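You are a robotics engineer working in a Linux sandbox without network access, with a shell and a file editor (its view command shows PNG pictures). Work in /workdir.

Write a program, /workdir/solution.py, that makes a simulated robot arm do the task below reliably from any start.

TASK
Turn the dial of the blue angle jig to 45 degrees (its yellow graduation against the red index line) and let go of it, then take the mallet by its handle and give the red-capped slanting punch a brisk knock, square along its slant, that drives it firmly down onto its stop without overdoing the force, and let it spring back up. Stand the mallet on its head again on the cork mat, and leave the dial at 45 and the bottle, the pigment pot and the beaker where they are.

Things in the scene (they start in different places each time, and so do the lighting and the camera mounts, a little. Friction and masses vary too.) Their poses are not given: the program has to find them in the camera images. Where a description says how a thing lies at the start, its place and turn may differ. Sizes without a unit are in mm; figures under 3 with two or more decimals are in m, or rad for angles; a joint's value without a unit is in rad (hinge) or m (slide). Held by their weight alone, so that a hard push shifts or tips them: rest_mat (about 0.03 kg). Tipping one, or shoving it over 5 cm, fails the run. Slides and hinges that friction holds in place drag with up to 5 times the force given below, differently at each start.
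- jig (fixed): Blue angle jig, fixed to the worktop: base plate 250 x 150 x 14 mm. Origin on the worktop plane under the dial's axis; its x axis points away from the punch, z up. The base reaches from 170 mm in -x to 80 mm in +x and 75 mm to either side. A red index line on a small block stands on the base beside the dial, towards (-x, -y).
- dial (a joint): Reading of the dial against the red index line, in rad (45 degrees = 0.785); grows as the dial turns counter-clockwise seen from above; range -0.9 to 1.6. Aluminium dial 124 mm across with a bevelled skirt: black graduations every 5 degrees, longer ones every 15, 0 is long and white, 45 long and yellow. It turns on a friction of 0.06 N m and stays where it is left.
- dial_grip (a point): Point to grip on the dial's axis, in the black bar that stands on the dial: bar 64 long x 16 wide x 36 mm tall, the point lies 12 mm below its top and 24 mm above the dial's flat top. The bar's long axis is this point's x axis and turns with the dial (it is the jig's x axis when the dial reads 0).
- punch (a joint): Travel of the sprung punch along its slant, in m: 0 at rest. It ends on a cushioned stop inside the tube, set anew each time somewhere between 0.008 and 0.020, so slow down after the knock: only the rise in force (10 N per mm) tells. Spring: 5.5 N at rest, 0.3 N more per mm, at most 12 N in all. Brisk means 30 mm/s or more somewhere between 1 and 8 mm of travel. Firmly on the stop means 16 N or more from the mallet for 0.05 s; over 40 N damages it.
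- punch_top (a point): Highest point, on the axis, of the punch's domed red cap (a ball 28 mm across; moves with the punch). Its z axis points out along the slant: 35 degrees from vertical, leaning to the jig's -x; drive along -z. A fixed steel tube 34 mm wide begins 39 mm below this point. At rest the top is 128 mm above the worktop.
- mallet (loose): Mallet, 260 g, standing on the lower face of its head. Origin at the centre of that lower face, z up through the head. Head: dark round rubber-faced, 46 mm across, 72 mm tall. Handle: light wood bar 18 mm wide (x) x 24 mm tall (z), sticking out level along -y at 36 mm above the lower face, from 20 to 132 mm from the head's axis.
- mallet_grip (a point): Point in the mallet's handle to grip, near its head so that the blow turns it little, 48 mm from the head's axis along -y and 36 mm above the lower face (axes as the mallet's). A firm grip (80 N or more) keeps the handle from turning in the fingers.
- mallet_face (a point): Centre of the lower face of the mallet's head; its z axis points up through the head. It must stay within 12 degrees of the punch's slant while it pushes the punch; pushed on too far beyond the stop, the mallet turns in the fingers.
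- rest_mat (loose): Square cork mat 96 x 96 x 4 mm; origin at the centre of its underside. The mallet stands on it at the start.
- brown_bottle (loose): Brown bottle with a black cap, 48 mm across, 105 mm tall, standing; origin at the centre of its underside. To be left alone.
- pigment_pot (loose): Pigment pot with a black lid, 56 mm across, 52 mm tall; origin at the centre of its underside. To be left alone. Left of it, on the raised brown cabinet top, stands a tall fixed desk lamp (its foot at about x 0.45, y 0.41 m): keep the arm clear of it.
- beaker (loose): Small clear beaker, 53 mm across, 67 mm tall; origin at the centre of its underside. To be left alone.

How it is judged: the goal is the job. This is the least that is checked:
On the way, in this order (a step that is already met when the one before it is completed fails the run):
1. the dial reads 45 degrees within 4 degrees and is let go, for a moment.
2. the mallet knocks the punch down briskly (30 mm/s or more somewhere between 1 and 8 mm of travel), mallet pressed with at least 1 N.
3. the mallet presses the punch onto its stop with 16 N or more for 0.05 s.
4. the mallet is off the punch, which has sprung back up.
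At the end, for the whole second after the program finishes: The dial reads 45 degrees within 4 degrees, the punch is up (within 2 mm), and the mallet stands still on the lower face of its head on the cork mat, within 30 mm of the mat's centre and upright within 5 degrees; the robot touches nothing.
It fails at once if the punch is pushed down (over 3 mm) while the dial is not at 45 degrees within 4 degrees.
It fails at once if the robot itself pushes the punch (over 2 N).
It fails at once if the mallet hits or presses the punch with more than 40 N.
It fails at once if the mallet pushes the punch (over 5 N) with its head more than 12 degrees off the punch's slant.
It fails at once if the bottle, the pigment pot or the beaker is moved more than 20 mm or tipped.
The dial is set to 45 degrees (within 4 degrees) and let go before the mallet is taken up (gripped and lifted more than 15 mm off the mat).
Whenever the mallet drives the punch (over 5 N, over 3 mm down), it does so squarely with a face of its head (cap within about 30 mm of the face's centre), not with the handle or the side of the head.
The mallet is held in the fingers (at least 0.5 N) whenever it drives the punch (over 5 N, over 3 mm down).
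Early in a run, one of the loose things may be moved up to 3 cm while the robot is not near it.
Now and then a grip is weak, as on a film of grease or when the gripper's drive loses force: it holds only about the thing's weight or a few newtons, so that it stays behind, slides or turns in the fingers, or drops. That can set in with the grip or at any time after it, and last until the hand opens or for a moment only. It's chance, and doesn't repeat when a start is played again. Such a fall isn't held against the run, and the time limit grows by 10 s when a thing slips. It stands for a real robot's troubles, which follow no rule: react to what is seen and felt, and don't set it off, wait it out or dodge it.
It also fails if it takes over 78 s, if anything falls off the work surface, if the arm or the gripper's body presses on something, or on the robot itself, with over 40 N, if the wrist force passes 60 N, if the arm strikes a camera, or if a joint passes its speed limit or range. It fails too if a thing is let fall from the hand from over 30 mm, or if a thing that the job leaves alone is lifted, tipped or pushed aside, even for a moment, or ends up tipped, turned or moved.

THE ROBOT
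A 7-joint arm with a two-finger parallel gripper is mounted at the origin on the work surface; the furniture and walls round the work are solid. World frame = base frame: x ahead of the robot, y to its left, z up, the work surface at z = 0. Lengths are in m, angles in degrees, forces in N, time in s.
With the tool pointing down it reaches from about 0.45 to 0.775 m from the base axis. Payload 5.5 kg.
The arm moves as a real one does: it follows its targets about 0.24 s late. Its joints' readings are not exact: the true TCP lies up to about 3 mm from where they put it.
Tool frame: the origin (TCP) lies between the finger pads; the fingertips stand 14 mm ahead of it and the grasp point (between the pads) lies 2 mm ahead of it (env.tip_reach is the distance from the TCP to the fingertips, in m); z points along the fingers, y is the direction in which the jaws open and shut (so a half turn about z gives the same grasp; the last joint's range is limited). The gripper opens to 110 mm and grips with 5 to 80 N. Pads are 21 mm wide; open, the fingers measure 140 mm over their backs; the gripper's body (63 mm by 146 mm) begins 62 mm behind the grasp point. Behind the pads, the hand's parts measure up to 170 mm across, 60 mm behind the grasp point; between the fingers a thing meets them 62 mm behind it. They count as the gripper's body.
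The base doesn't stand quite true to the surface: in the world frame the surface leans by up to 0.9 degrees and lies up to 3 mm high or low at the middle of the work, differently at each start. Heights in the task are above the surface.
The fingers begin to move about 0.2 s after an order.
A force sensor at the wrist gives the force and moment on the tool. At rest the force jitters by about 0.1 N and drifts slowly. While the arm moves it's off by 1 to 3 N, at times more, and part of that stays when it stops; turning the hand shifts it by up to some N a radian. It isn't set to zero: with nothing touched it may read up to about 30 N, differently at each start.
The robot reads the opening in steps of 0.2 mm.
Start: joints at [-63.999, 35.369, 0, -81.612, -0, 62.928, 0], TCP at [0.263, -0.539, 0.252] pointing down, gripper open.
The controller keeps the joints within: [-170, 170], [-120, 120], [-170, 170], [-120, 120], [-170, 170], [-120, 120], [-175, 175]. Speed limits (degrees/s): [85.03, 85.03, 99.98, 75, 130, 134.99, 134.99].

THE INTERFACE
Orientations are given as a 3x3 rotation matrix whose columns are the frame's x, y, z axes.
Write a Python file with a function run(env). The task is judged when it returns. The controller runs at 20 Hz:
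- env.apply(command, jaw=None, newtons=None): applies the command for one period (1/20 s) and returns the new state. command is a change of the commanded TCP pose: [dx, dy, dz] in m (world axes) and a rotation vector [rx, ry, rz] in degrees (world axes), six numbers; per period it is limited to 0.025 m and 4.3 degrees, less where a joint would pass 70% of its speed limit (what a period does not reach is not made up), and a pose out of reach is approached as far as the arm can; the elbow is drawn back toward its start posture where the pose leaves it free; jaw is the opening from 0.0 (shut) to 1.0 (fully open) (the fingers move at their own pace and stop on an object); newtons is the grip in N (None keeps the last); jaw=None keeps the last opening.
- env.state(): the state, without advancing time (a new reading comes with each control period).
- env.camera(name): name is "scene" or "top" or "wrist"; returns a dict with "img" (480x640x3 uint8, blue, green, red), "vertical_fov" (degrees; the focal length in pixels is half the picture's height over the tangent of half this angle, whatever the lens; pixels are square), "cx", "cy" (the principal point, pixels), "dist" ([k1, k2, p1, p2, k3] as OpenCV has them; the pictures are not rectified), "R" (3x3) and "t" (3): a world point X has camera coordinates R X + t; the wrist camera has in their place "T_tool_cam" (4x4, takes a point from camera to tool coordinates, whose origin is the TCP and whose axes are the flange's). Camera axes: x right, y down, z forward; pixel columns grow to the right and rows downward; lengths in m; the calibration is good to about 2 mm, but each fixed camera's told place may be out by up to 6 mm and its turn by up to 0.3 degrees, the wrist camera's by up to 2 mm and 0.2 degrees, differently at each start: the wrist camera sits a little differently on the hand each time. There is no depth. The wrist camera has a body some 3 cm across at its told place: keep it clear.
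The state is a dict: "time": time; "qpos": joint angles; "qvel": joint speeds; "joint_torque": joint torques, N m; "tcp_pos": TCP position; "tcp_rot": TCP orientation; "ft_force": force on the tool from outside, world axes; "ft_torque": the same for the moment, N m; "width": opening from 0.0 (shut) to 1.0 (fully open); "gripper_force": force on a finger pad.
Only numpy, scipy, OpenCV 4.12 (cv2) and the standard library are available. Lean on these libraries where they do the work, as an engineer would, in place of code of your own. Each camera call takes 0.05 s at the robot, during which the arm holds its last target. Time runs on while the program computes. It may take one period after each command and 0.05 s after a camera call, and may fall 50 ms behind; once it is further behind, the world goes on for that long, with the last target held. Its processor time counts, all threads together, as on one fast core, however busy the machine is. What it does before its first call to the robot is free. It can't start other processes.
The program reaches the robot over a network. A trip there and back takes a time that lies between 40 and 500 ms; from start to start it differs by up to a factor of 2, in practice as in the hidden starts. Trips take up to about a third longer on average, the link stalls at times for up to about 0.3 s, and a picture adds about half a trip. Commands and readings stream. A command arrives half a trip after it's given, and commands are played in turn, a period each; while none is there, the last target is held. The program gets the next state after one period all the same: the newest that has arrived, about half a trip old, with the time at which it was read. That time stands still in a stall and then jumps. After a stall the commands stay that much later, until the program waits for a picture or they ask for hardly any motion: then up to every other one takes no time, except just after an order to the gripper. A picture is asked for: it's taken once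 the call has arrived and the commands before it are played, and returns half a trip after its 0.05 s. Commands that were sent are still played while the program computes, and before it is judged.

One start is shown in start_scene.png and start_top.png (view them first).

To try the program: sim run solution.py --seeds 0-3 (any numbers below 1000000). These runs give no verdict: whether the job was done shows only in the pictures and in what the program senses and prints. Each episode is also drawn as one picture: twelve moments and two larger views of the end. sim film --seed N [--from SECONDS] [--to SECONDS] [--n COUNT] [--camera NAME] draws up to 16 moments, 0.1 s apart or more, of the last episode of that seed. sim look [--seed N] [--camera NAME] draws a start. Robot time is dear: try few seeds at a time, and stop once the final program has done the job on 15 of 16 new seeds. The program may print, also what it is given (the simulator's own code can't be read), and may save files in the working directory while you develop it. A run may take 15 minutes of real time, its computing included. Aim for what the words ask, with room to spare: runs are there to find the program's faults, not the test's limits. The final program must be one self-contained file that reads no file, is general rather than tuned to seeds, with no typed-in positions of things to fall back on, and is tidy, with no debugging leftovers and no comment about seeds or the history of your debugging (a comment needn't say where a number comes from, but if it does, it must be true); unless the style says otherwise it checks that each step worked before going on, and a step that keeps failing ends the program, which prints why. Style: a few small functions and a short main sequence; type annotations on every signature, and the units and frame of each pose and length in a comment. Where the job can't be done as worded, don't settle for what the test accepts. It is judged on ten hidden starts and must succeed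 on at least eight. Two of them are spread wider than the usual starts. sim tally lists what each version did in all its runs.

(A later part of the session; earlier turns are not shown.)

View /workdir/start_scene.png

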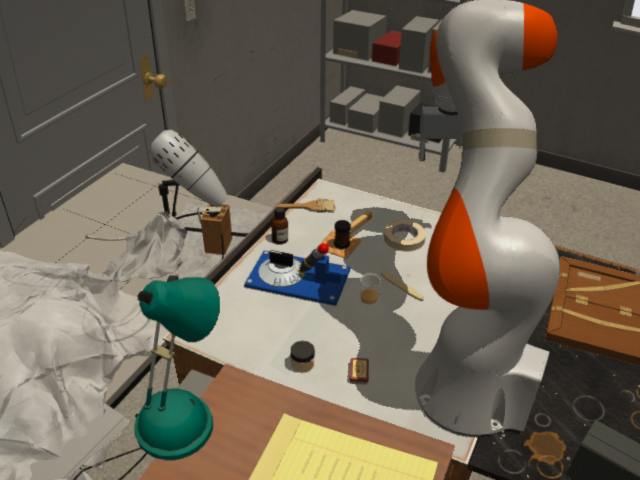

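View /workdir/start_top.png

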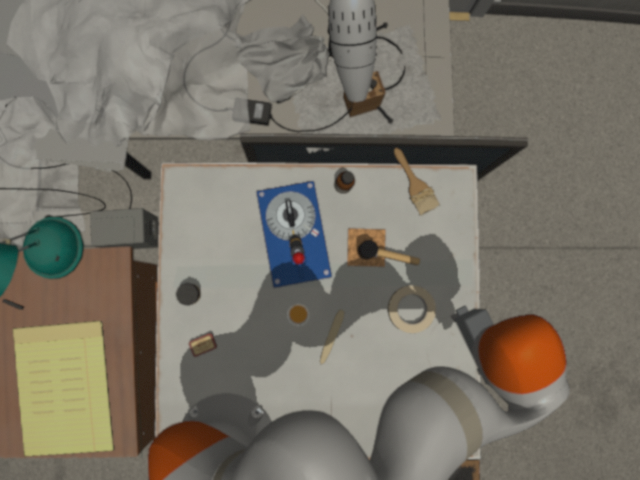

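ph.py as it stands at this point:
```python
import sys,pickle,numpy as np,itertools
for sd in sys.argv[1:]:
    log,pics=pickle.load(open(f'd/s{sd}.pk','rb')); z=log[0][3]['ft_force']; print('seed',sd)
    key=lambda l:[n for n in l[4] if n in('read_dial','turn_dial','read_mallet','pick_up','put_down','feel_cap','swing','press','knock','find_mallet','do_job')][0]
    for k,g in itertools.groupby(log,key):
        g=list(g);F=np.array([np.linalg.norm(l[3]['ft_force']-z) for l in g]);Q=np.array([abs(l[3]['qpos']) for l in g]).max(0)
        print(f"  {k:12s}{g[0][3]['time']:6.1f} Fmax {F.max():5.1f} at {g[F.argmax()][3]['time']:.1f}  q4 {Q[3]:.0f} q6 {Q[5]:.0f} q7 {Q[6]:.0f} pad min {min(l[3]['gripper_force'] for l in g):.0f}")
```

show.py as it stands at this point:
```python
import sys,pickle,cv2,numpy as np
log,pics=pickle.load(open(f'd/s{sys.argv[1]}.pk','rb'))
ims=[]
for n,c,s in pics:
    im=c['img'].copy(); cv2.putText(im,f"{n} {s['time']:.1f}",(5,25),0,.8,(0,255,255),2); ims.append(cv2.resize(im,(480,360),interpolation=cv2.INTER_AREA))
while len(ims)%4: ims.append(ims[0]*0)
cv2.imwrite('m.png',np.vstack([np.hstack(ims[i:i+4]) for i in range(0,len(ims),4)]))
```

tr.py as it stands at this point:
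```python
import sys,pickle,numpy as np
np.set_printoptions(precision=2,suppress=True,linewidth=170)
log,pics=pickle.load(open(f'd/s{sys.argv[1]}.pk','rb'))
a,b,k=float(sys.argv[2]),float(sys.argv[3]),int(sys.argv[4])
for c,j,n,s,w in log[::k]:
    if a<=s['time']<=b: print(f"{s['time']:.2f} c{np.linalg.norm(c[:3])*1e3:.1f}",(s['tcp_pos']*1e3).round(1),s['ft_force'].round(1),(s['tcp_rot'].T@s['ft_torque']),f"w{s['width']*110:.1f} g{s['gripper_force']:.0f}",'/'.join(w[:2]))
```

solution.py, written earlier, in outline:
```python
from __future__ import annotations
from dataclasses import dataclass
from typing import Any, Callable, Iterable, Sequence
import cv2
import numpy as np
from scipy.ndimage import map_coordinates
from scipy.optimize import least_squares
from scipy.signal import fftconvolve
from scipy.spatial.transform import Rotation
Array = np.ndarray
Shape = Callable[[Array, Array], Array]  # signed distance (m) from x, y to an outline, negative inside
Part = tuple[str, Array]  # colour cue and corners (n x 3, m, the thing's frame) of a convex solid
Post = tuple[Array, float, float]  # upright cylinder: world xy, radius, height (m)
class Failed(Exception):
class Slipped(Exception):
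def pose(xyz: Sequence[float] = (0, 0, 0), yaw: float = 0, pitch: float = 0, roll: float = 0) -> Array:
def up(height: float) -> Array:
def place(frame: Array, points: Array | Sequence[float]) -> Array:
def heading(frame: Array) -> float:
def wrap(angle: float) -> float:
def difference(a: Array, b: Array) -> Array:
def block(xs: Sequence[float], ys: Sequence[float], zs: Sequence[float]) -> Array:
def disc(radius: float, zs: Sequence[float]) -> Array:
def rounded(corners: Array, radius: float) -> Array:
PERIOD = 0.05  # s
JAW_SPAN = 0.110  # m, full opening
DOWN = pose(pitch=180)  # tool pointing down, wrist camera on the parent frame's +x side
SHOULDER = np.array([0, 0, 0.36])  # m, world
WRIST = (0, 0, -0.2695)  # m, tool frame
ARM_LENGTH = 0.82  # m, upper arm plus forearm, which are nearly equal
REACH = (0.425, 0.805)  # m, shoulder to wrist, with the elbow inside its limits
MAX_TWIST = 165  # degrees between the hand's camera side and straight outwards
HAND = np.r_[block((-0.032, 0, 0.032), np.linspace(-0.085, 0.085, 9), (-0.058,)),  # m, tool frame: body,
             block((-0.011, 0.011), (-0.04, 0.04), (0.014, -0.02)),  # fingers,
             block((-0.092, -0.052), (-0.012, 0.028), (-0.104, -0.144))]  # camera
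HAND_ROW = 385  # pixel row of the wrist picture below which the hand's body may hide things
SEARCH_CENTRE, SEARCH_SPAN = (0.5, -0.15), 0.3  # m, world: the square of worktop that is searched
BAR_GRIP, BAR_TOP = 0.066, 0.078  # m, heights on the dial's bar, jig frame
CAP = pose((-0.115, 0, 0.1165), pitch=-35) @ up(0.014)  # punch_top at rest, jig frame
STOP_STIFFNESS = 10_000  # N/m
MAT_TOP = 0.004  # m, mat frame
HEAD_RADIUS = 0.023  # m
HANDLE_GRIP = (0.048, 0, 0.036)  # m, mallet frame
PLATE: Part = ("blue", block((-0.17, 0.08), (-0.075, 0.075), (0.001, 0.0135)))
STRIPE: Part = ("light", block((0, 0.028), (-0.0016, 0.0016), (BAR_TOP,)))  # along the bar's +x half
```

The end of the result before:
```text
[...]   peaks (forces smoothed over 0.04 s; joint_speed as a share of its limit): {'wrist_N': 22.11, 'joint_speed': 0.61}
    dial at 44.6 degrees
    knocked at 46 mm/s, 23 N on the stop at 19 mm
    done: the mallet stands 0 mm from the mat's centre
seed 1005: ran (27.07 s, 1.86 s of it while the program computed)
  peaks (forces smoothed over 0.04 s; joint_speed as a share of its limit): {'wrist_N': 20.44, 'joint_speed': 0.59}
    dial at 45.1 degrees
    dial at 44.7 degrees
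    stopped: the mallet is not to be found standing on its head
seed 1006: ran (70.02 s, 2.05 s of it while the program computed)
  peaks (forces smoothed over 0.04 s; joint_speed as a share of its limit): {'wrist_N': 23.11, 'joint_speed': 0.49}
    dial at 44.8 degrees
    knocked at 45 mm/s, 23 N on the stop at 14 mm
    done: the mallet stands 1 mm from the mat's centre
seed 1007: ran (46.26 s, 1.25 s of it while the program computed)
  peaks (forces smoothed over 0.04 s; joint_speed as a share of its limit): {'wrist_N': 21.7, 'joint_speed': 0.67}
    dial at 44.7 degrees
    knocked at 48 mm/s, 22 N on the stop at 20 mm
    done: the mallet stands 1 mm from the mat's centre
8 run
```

```bash
cd /workdir; python3 ph.py 1003 1006; python3 show.py 1003; cp m.png m0.png; python3 show.py 1005;cp m.png m1.png; python3 show.py 1006
```

View /workdir/m0.png

View /workdir/m1.png

View /workdir/m.png

```text
seed 1003
  read_dial      0.6 Fmax   4.3 at 2.3  q4 105 q6 63 q7 3 pad min 0
  turn_dial      3.8 Fmax  21.7 at 6.0  q4 99 q6 51 q7 48 pad min 0
  read_dial     10.3 Fmax   3.1 at 11.2  q4 99 q6 51 q7 49 pad min 0
  read_mallet   12.2 Fmax   2.9 at 13.9  q4 99 q6 55 q7 76 pad min 0
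  pick_up       15.8 Fmax   4.1 at 19.2  q4 90 q6 59 q7 78 pad min 0
  knock         20.9 Fmax   5.8 at 22.5  q4 114 q6 68 q7 60 pad min 80
  feel_cap      25.6 Fmax   3.2 at 27.2  q4 112 q6 42 q7 4 pad min 80
  swing         27.6 Fmax   5.1 at 28.9  q4 112 q6 42 q7 6 pad min 80
  press         29.0 Fmax  17.2 at 34.0  q4 111 q6 40 q7 11 pad min 80
  knock         44.0 Fmax  16.6 at 44.0  q4 112 q6 42 q7 11 pad min 80
  put_down      44.6 Fmax   5.5 at 46.9  q4 115 q6 78 q7 54 pad min 0
  read_mallet   55.1 Fmax   3.9 at 55.2  q4 91 q6 58 q7 86 pad min 0
  pick_up       58.4 Fmax   4.1 at 59.2  q4 91 q6 57 q7 86 pad min 0
  read_mallet   64.0 Fmax   3.0 at 64.2  q4 91 q6 59 q7 86 pad min 0
  pick_up       66.6 Fmax   3.4 at 70.8  q4 91 q6 57 q7 86 pad min 0
  knock         72.3 Fmax   5.8 at 72.7  q4 114 q6 69 q7 60 pad min 80
  feel_cap      77.5 Fmax   2.8 at 78.4  q4 111 q6 43 q7 2 pad min 80
  swing         79.2 Fmax   5.0 at 81.1  q4 111 q6 43 q7 5 pad min 80
  press         81.1 Fmax  23.0 at 84.1  q4 110 q6 41 q7 7 pad min 80
  knock         84.1 Fmax  23.7 at 84.2  q4 111 q6 42 q7 9 pad min 80
  put_down      85.9 Fmax   5.0 at 87.0  q4 113 q6 75 q7 39 pad min 80
seed 1006
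  read_dial      0.7 Fmax   3.7 at 2.1  q4 108 q6 63 q7 10 pad min 0
  turn_dial      3.9 Fmax  21.7 at 6.1  q4 104 q6 49 q7 36 pad min 0
  read_dial     10.3 Fmax   2.9 at 11.1  q4 103 q6 49 q7 37 pad min 0
  read_mallet   12.2 Fmax   3.2 at 12.7  q4 103 q6 62 q7 41 pad min 0
  pick_up       15.2 Fmax   3.3 at 18.5  q4 71 q6 62 q7 44 pad min 0
  do_job        19.3 Fmax   4.6 at 19.7  q4 67 q6 59 q7 44 pad min 80
  put_down      20.0 Fmax   7.3 at 26.3  q4 67 q6 66 q7 44 pad min 0
  read_mallet   27.7 Fmax   3.3 at 27.8  q4 71 q6 62 q7 40 pad min 0
  pick_up       29.5 Fmax   3.6 at 32.9  q4 71 q6 62 q7 40 pad min 0
  do_job        33.5 Fmax   4.9 at 33.8  q4 68 q6 59 q7 39 pad min 80
  put_down      34.2 Fmax   7.3 at 38.3  q4 70 q6 65 q7 53 pad min 0
  read_mallet   39.7 Fmax   2.6 at 39.8  q4 72 q6 61 q7 55 pad min 0
  pick_up       41.4 Fmax   6.7 at 45.0  q4 72 q6 94 q7 55 pad min 0
  knock         46.4 Fmax   5.0 at 46.9  q4 115 q6 99 q7 46 pad min 80
  feel_cap      51.8 Fmax   2.5 at 53.0  q4 113 q6 45 q7 2 pad min 80
  swing         53.3 Fmax   5.0 at 54.6  q4 113 q6 45 q7 2 pad min 80
  press         54.7 Fmax  22.6 at 56.3  q4 112 q6 44 q7 2 pad min 80
  knock         56.3 Fmax  23.3 at 56.5  q4 113 q6 45 q7 3 pad min 80
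  put_down      57.5 Fmax   6.0 at 64.6  q4 115 q6 103 q7 47 pad min 0
  read_mallet   66.1 Fmax   2.9 at 66.3  q4 72 q6 95 q7 55 pad min 0
```

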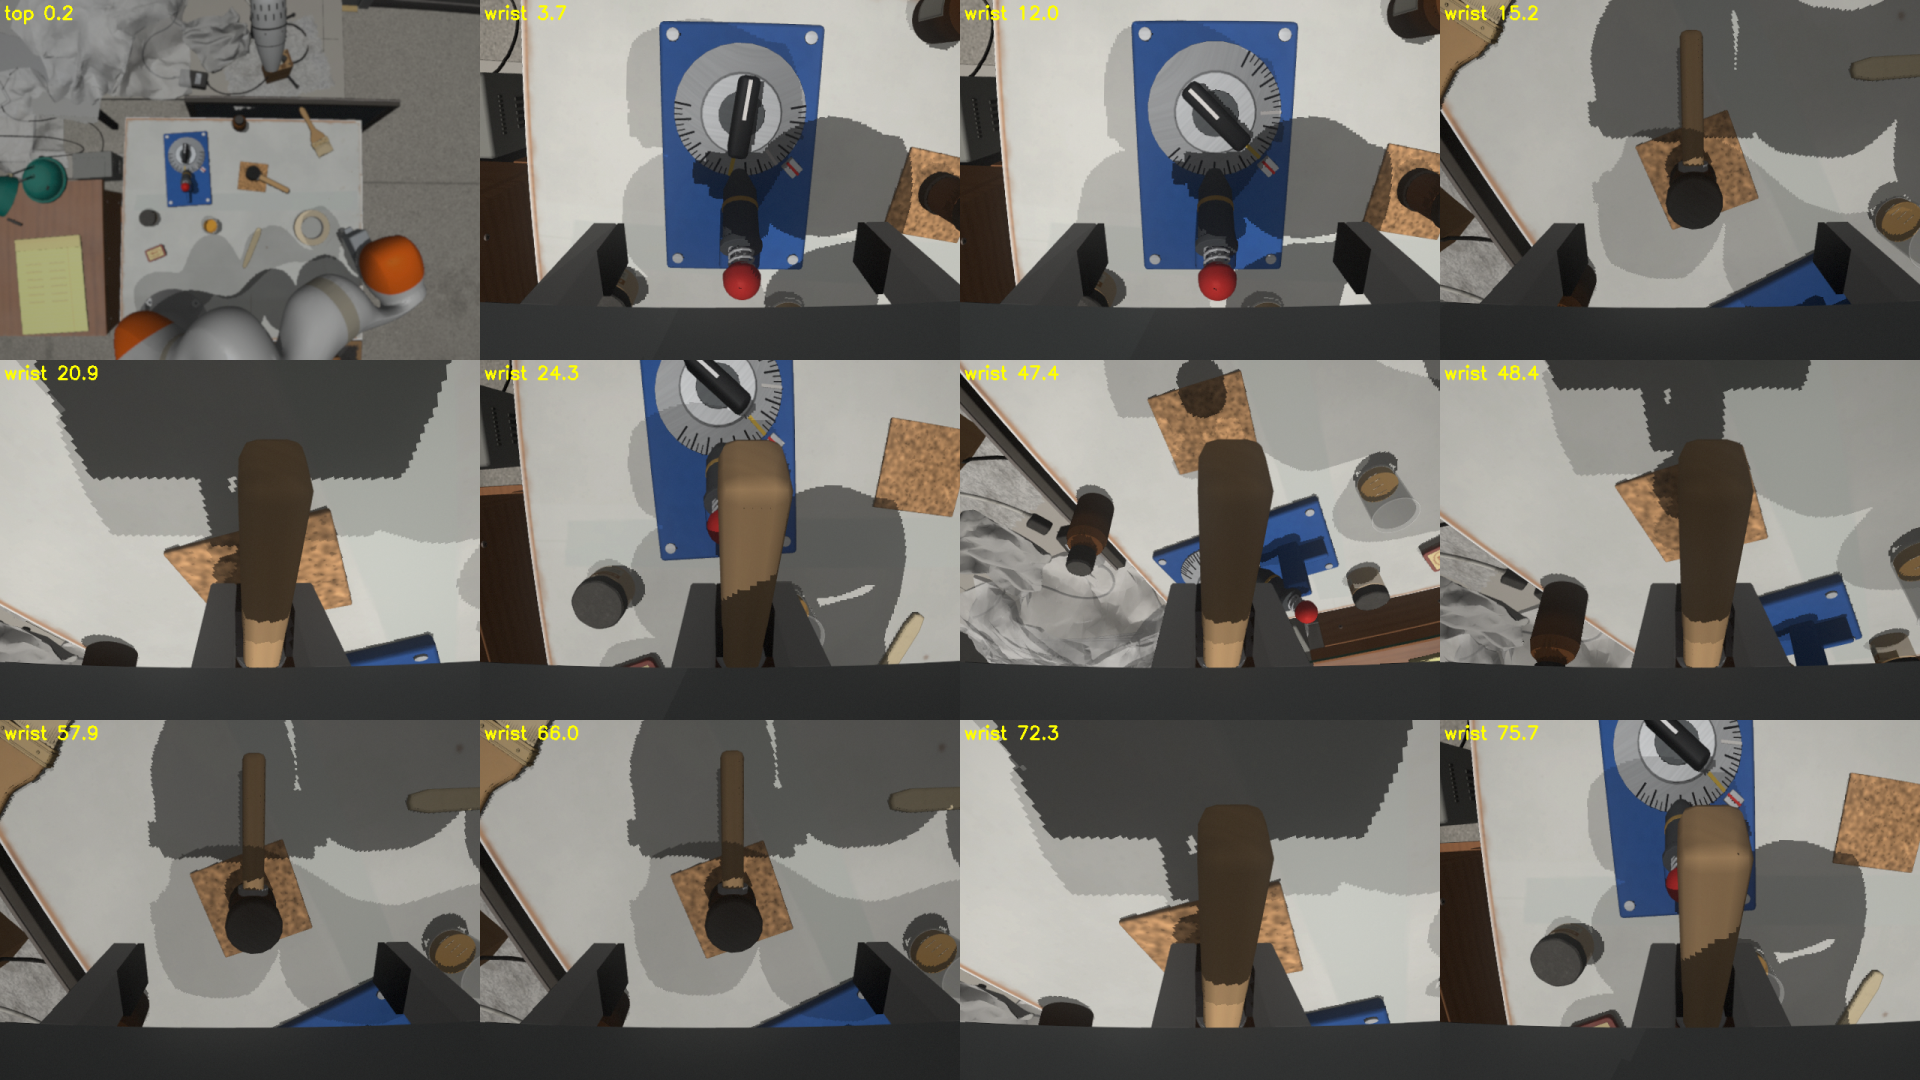

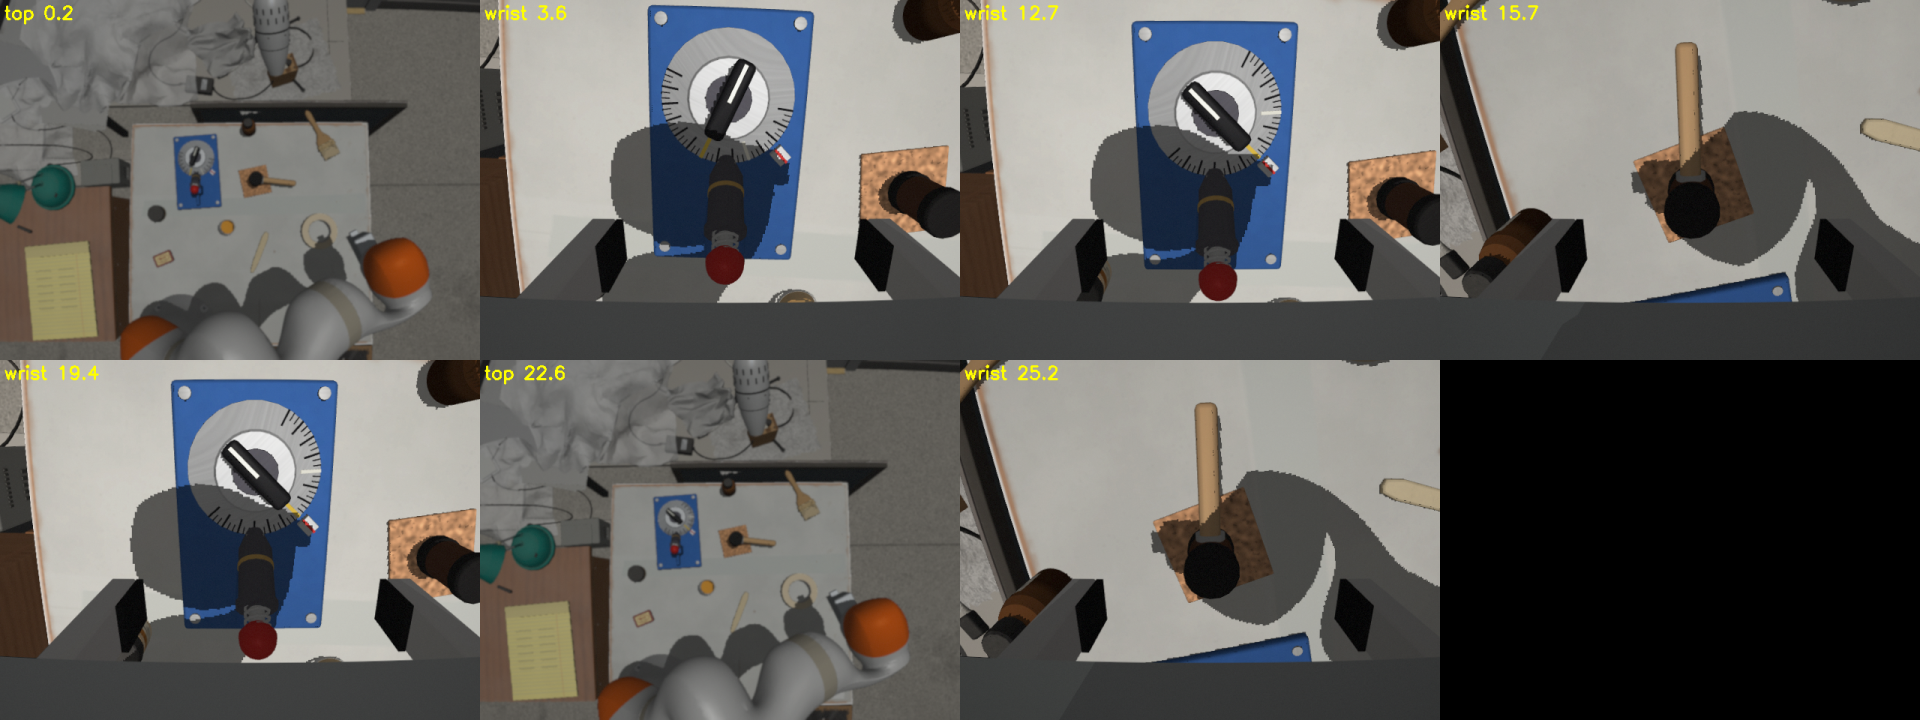

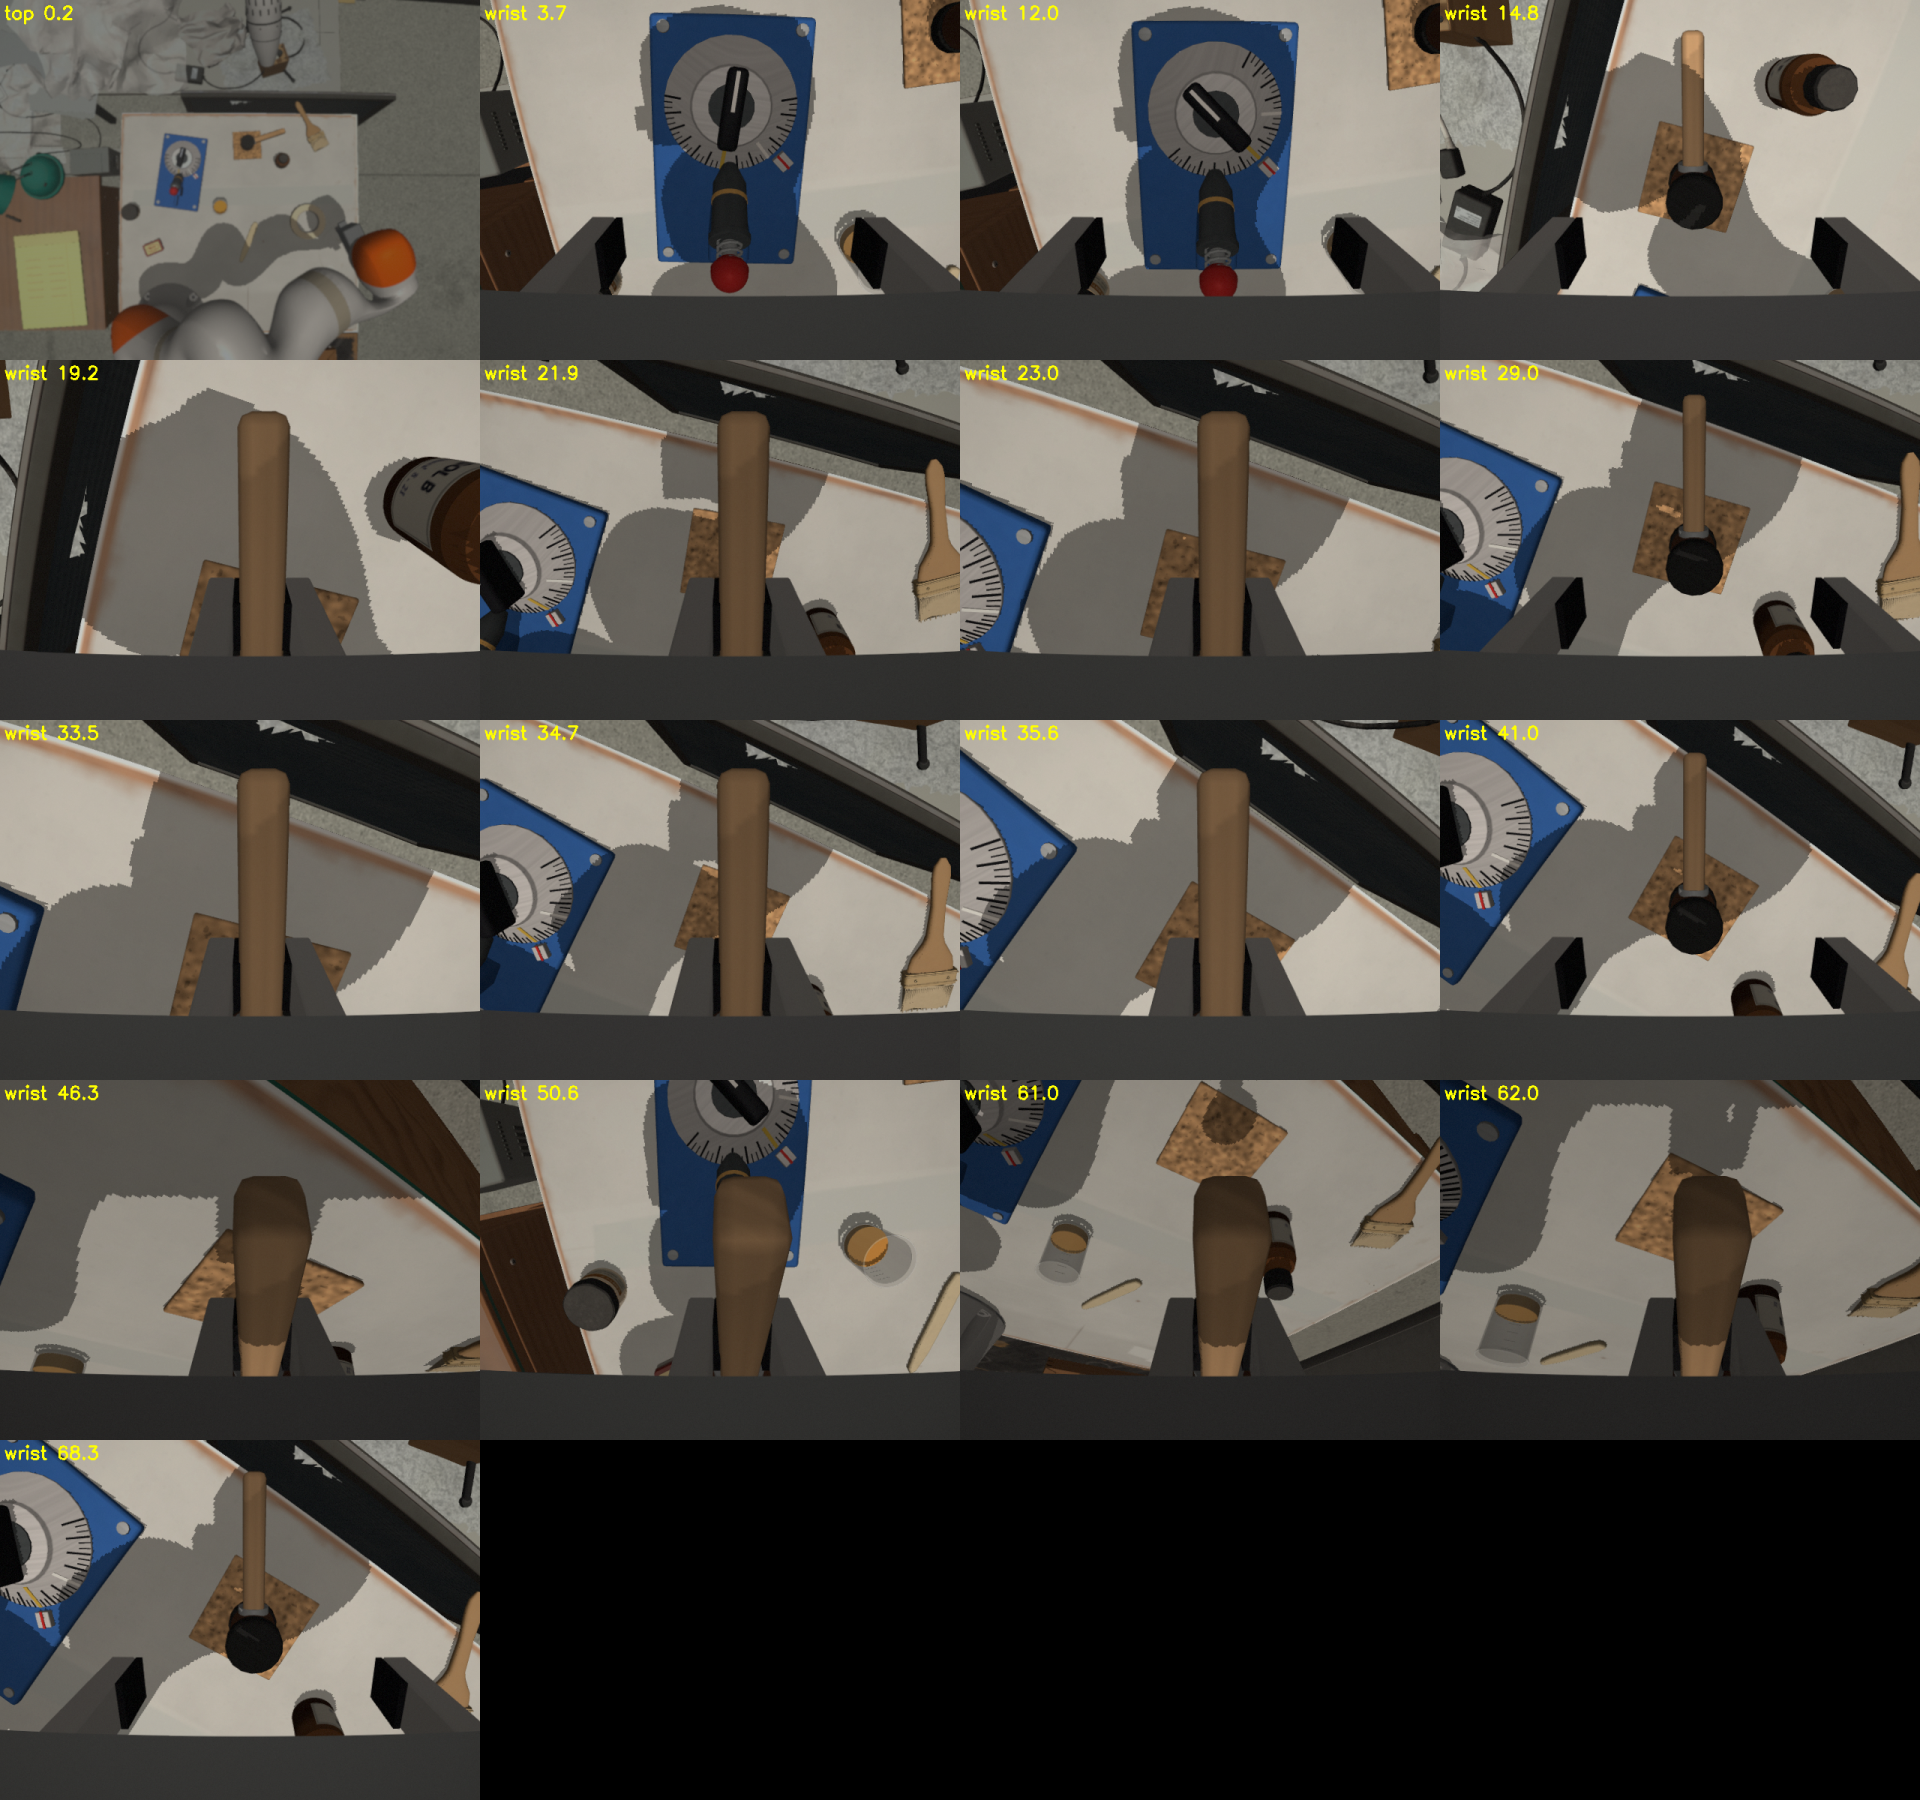

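```bash
cd /workdir; python3 tr.py 1003 25 35 4; python3 tr.py 1003 49 54 6;cat > t6.py <<'E'
from solution import *
import pickle,glob,time
np.set_printoptions(precision=4,suppress=True,linewidth=150)
T=lambda s:np.r_[np.c_[s['tcp_rot'],s['tcp_pos']],[[0,0,0,1]]]
log,pics=pickle.load(open(f'd/s1005.pk','rb')); sc=survey(View(pics[0][1],None));print(sc.mallet[:3,3],sc.mat[:3,3])
for k in (3,6):
    v=View(pics[k][1],T(pics[k][2])); m0=spot_mallet(v,sc.mallet[:2,3],.055);m,s=fit(v,MALLET,m0); a,ss=fit(v,[MAT],spot_mat(v,sc.mat[:2,3],.05,sc.posts[:2]));print(m0[:3,3],heading(m0),m[:3,3],heading(m),s,a[:3,3],ss)
o=pickle.load(open(glob.glob('d/probe*')[0],'rb'))
cv2.imwrite('m.png',np.hstack([cv2.resize(o[k]['img'][0:300,100:540],None,fx=2,fy=2) for k in('scene','top')]))
E
python3 t6.py; sim film --seed 1006 --from 17.5 --to 18 --n 1 --camera scene
```

View /workdir/m.png

```text
25.01 c0.0 [458.3 -45.2 196.3] [ 0.6 12.7  7.7] [-0.33  0.26  0.37] w17.7 g80 settle/move
25.22 c0.0 [460.4 -45.  193.1] [ 0.9 12.6  8.7] [-0.33  0.27  0.36] w17.7 g80 settle/move
25.41 c0.0 [460.9 -45.  192.5] [ 0.5 12.8  8.5] [-0.34  0.28  0.37] w17.7 g80 force/__init__
25.61 c0.5 [460.9 -45.  192.4] [ 0.6 12.5  8.8] [-0.34  0.29  0.37] w17.7 g80 creep/touch
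25.82 c0.1 [461.1 -45.  192.2] [ 0.7 12.9  8.7] [-0.33  0.28  0.37] w17.7 g80 creep/touch
26.01 c0.3 [461.8 -44.9 191.2] [ 0.7 12.8  9.2] [-0.33  0.28  0.38] w17.7 g80 creep/touch
26.22 c0.4 [462.6 -44.9 190.1] [ 0.5 12.9  8.5] [-0.33  0.29  0.37] w17.7 g80 creep/touch
26.42 c0.3 [463.2 -44.8 189.2] [ 0.3 12.5  8.5] [-0.34  0.28  0.38] w17.7 g80 creep/touch
26.62 c0.4 [463.9 -44.8 188.2] [ 0.9 12.6  9.1] [-0.33  0.28  0.38] w17.7 g80 creep/touch
26.81 c0.3 [464.5 -44.7 187.3] [ 0.5 12.8  8.4] [-0.34  0.29  0.37] w17.7 g80 creep/touch
27.02 c0.3 [465.2 -44.6 186.3] [ 0.4 12.7  8.7] [-0.33  0.29  0.37] w17.7 g80 creep/touch
27.20 c0.3 [465.8 -44.6 185.4] [ 0.9 12.4  7.9] [-0.34  0.28  0.37] w17.7 g80 creep/touch
27.41 c0.2 [466.5 -44.5 184.4] [ 0.  12.7  8.5] [-0.33  0.3   0.37] w17.7 g80 creep/touch
27.62 c3.3 [467.2 -44.5 183.5] [-1.4 12.6 13.3] [-0.37  0.74  0.37] w17.7 g80 glide/move
27.79 c0.0 [467.6 -44.4 182.8] [-0.7 12.8 12.9] [-0.37  0.68  0.37] w17.7 g80 settle/move
28.01 c0.0 [464.1 -44.7 187.9] [-0.1 12.7  8.3] [-0.34  0.29  0.38] w17.7 g80 settle/move
28.21 c0.0 [461.5 -45.  191.6] [ 0.3 12.8  8.3] [-0.34  0.3   0.37] w17.7 g80 settle/move
28.42 c6.3 [460.9 -45.  192.5] [ 0.4 12.7  8.8] [-0.33  0.29  0.39] w17.7 g80 swing/strike
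28.61 c0.0 [463.  -44.8 189.6] [ 0.2 13.6  8.7] [-0.34  0.34  0.37] w17.7 g80 swing/strike
28.62 c0.0 [463.6 -44.8 188.8] [ 0.2 13.7  9.1] [-0.33  0.34  0.38] w17.7 g80 swing/strike
29.00 c0.0 [471.1 -44.1 178.1] [-0.8 13.  15.7] [-0.4   0.74  0.37] w17.7 g80 creep/press
29.20 c0.1 [471.5 -44.1 177.4] [-1.4 13.  15.9] [-0.46  0.76  0.37] w17.7 g80 creep/press
29.39 c0.0 [471.6 -44.1 177.3] [-1.6 12.9 16. ] [-0.47  0.78  0.39] w17.7 g80 creep/press
29.48 c0.0 [471.7 -44.1 177.1] [-1.8 13.  16.2] [-0.47  0.8   0.38] w17.7 g80 creep/press
29.82 c0.5 [472.2 -44.  176.4] [-1.6 13.3 16.3] [-0.48  0.82  0.38] w17.7 g80 creep/press
30.02 c0.0 [472.3 -44.  176.2] [-1.5 13.  16.2] [-0.49  0.83  0.38] w17.7 g80 creep/press
30.13 c0.0 [472.4 -44.  176.1] [-1.8 13.2 16.4] [-0.5   0.85  0.39] w17.7 g80 creep/press
30.41 c0.2 [472.8 -43.9 175.5] [-1.8 13.1 16.4] [-0.5   0.86  0.39] w17.7 g80 creep/press
30.61 c0.0 [473.1 -43.9 175.2] [-1.8 13.4 16.3] [-0.52  0.88  0.4 ] w17.7 g80 creep/press
30.81 c0.2 [473.4 -43.9 174.6] [-2.  13.4 16.7] [-0.53  0.91  0.38] w17.7 g80 creep/press
31.01 c0.2 [473.7 -43.9 174.2] [-1.9 13.4 17. ] [-0.53  0.91  0.39] w17.7 g80 creep/press
31.21 c0.1 [474.  -43.9 173.7] [-1.9 13.5 17.1] [-0.55  0.94  0.4 ] w17.7 g80 creep/press
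31.40 c0.1 [474.3 -43.8 173.3] [-1.9 13.6 17.5] [-0.55  0.96  0.4 ] w17.7 g80 creep/press
31.62 c0.1 [474.7 -43.8 172.9] [-2.1 13.6 17.4] [-0.56  0.97  0.39] w17.7 g80 creep/press
31.81 c0.1 [474.9 -43.8 172.4] [-1.8 13.4 17.5] [-0.56  0.99  0.4 ] w17.7 g80 creep/press
32.01 c0.1 [475.2 -43.7 172. ] [-2.  13.8 17.8] [-0.57  1.    0.4 ] w17.7 g80 creep/press
32.20 c0.1 [475.5 -43.7 171.6] [-2.3 13.7 17.8] [-0.58  1.01  0.4 ] w17.7 g80 creep/press
32.42 c0.1 [475.8 -43.7 171.2] [-2.4 14.  18.1] [-0.59  1.04  0.39] w17.7 g80 creep/press
32.61 c0.2 [476.1 -43.7 170.8] [-2.2 13.4 18.1] [-0.59  1.05  0.39] w17.7 g80 creep/press
32.82 c0.1 [476.4 -43.6 170.4] [-2.3 13.5 18.3] [-0.6   1.06  0.4 ] w17.7 g80 creep/press
33.02 c0.1 [476.7 -43.6 170. ] [-2.3 13.2 18.2] [-0.6   1.08  0.39] w17.7 g80 creep/press
33.22 c0.0 [476.9 -43.6 169.6] [-3.4 13.  20.7] [-0.62  1.25  0.4 ] w17.7 g80 creep/press
33.42 c0.0 [477.1 -43.5 169.3] [-4.4 13.5 24.5] [-0.65  1.59  0.4 ] w17.7 g80 creep/press
33.61 c0.0 [477.2 -43.6 169.2] [-4.9 13.3 26.6] [-0.67  1.75  0.4 ] w17.7 g80 creep/press
33.81 c0.0 [477.3 -43.6 169.2] [-5.2 13.3 27. ] [-0.68  1.8   0.41] w17.7 g80 creep/press
34.01 c0.0 [477.2 -43.5 169.1] [-5.3 13.3 27.2] [-0.67  1.81  0.4 ] w17.7 g80 creep/press
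34.20 c0.0 [477.2 -43.6 169.1] [-5.2 13.5 27.2] [-0.66  1.82  0.4 ] w17.7 g80 creep/press
34.41 c0.0 [477.3 -43.6 169.1] [-5.3 13.5 27. ] [-0.67  1.82  0.41] w17.7 g80 creep/press
34.61 c0.0 [477.3 -43.6 169.1] [-5.3 13.3 27.1] [-0.67  1.81  0.4 ] w17.7 g80 creep/press
34.81 c0.0 [477.2 -43.5 169.1] [-5.3 13.4 26.9] [-0.68  1.81  0.4 ] w17.7 g80 creep/press
35.00 c0.0 [477.2 -43.5 169.1] [-5.1 13.3 26.8] [-0.67  1.81  0.39] w17.7 g80 creep/press
49.30 c0.0 [ 480.6 -306.9   43.4] [ 0.8 11.8  8.6] [ 0.1  -0.65 -0.17] w17.7 g80 settle/move
49.60 c0.4 [ 480.6 -306.9   42.8] [ 0.6 12.1  8.6] [ 0.1  -0.65 -0.17] w17.7 g80 creep/touch
49.90 c0.1 [ 480.6 -306.9   42.5] [ 0.5 12.   8.8] [ 0.09 -0.65 -0.16] w17.7 g80 creep/touch
50.19 c0.0 [ 480.6 -306.9   42.2] [ 0.7 11.8  8.8] [ 0.1  -0.65 -0.17] w17.7 g80 creep/touch
50.50 c0.1 [ 480.7 -306.9   41.9] [ 0.6 12.1  8.7] [ 0.12 -0.65 -0.17] w17.7 g80 creep/touch
50.79 c0.0 [ 480.7 -306.9   41.5] [ 0.8 12.4  8.7] [ 0.11 -0.65 -0.17] w17.7 g80 creep/touch
51.10 c0.0 [ 480.6 -306.9   41.1] [ 0.6 12.2  8.8] [ 0.1  -0.64 -0.17] w17.7 g80 creep/touch
51.40 c0.0 [ 480.7 -306.9   40.8] [ 0.7 12.1  8.9] [ 0.11 -0.65 -0.17] w17.7 g80 creep/touch
51.69 c0.0 [ 480.6 -306.9   40.4] [ 0.6 12.3  8.7] [ 0.1  -0.64 -0.16] w17.7 g80 creep/touch
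51.99 c0.1 [ 480.7 -306.9   40.1] [ 0.8 12.3  8.6] [ 0.1  -0.65 -0.16] w17.7 g80 creep/touch
52.30 c0.0 [ 480.7 -306.9   39.8] [ 0.9 12.1  8.7] [ 0.09 -0.66 -0.17] w17.7 g80 creep/touch
52.61 c0.0 [ 480.7 -306.9   39.4] [ 0.9 12.3  8.4] [ 0.11 -0.65 -0.17] w17.7 g80 creep/touch
52.91 c0.0 [ 480.7 -306.9   39.3] [ 0.8 12.5  8.5] [ 0.1  -0.66 -0.17] w17.7 g80 creep/touch
53.21 c0.0 [ 480.6 -306.9   39. ] [ 0.7 12.4  8.6] [ 0.11 -0.66 -0.17] w17.7 g80 creep/touch
53.49 c0.0 [ 480.7 -306.9   38.9] [ 0.5 11.9 10.2] [ 0.16 -0.52 -0.16] w17.7 g80 creep/touch
53.79 c0.0 [ 480.7 -306.9   38.8] [-0.6 11.  14.8] [ 0.32 -0.11 -0.15] w17.7 g80 jaws/let_go
[ 0.501 -0.259  0.004] [ 0.496 -0.254  0.   ]
[ 0.526 -0.268  0.004] -111.00000000000004 [ 0.5208 -0.2726 -0.011 ] -108.11238902137067 0.28804347826086957 [ 0.5005 -0.2507 -0.0037] 0.875
[ 0.526 -0.268  0.004] -111.00000000000004 [ 0.5232 -0.2715 -0.0174] -108.97162203455636 0.31521739130434784 [ 0.5009 -0.2507 -0.0033] 0.875
picture: /workdir/pics/part_1_1006.png
```

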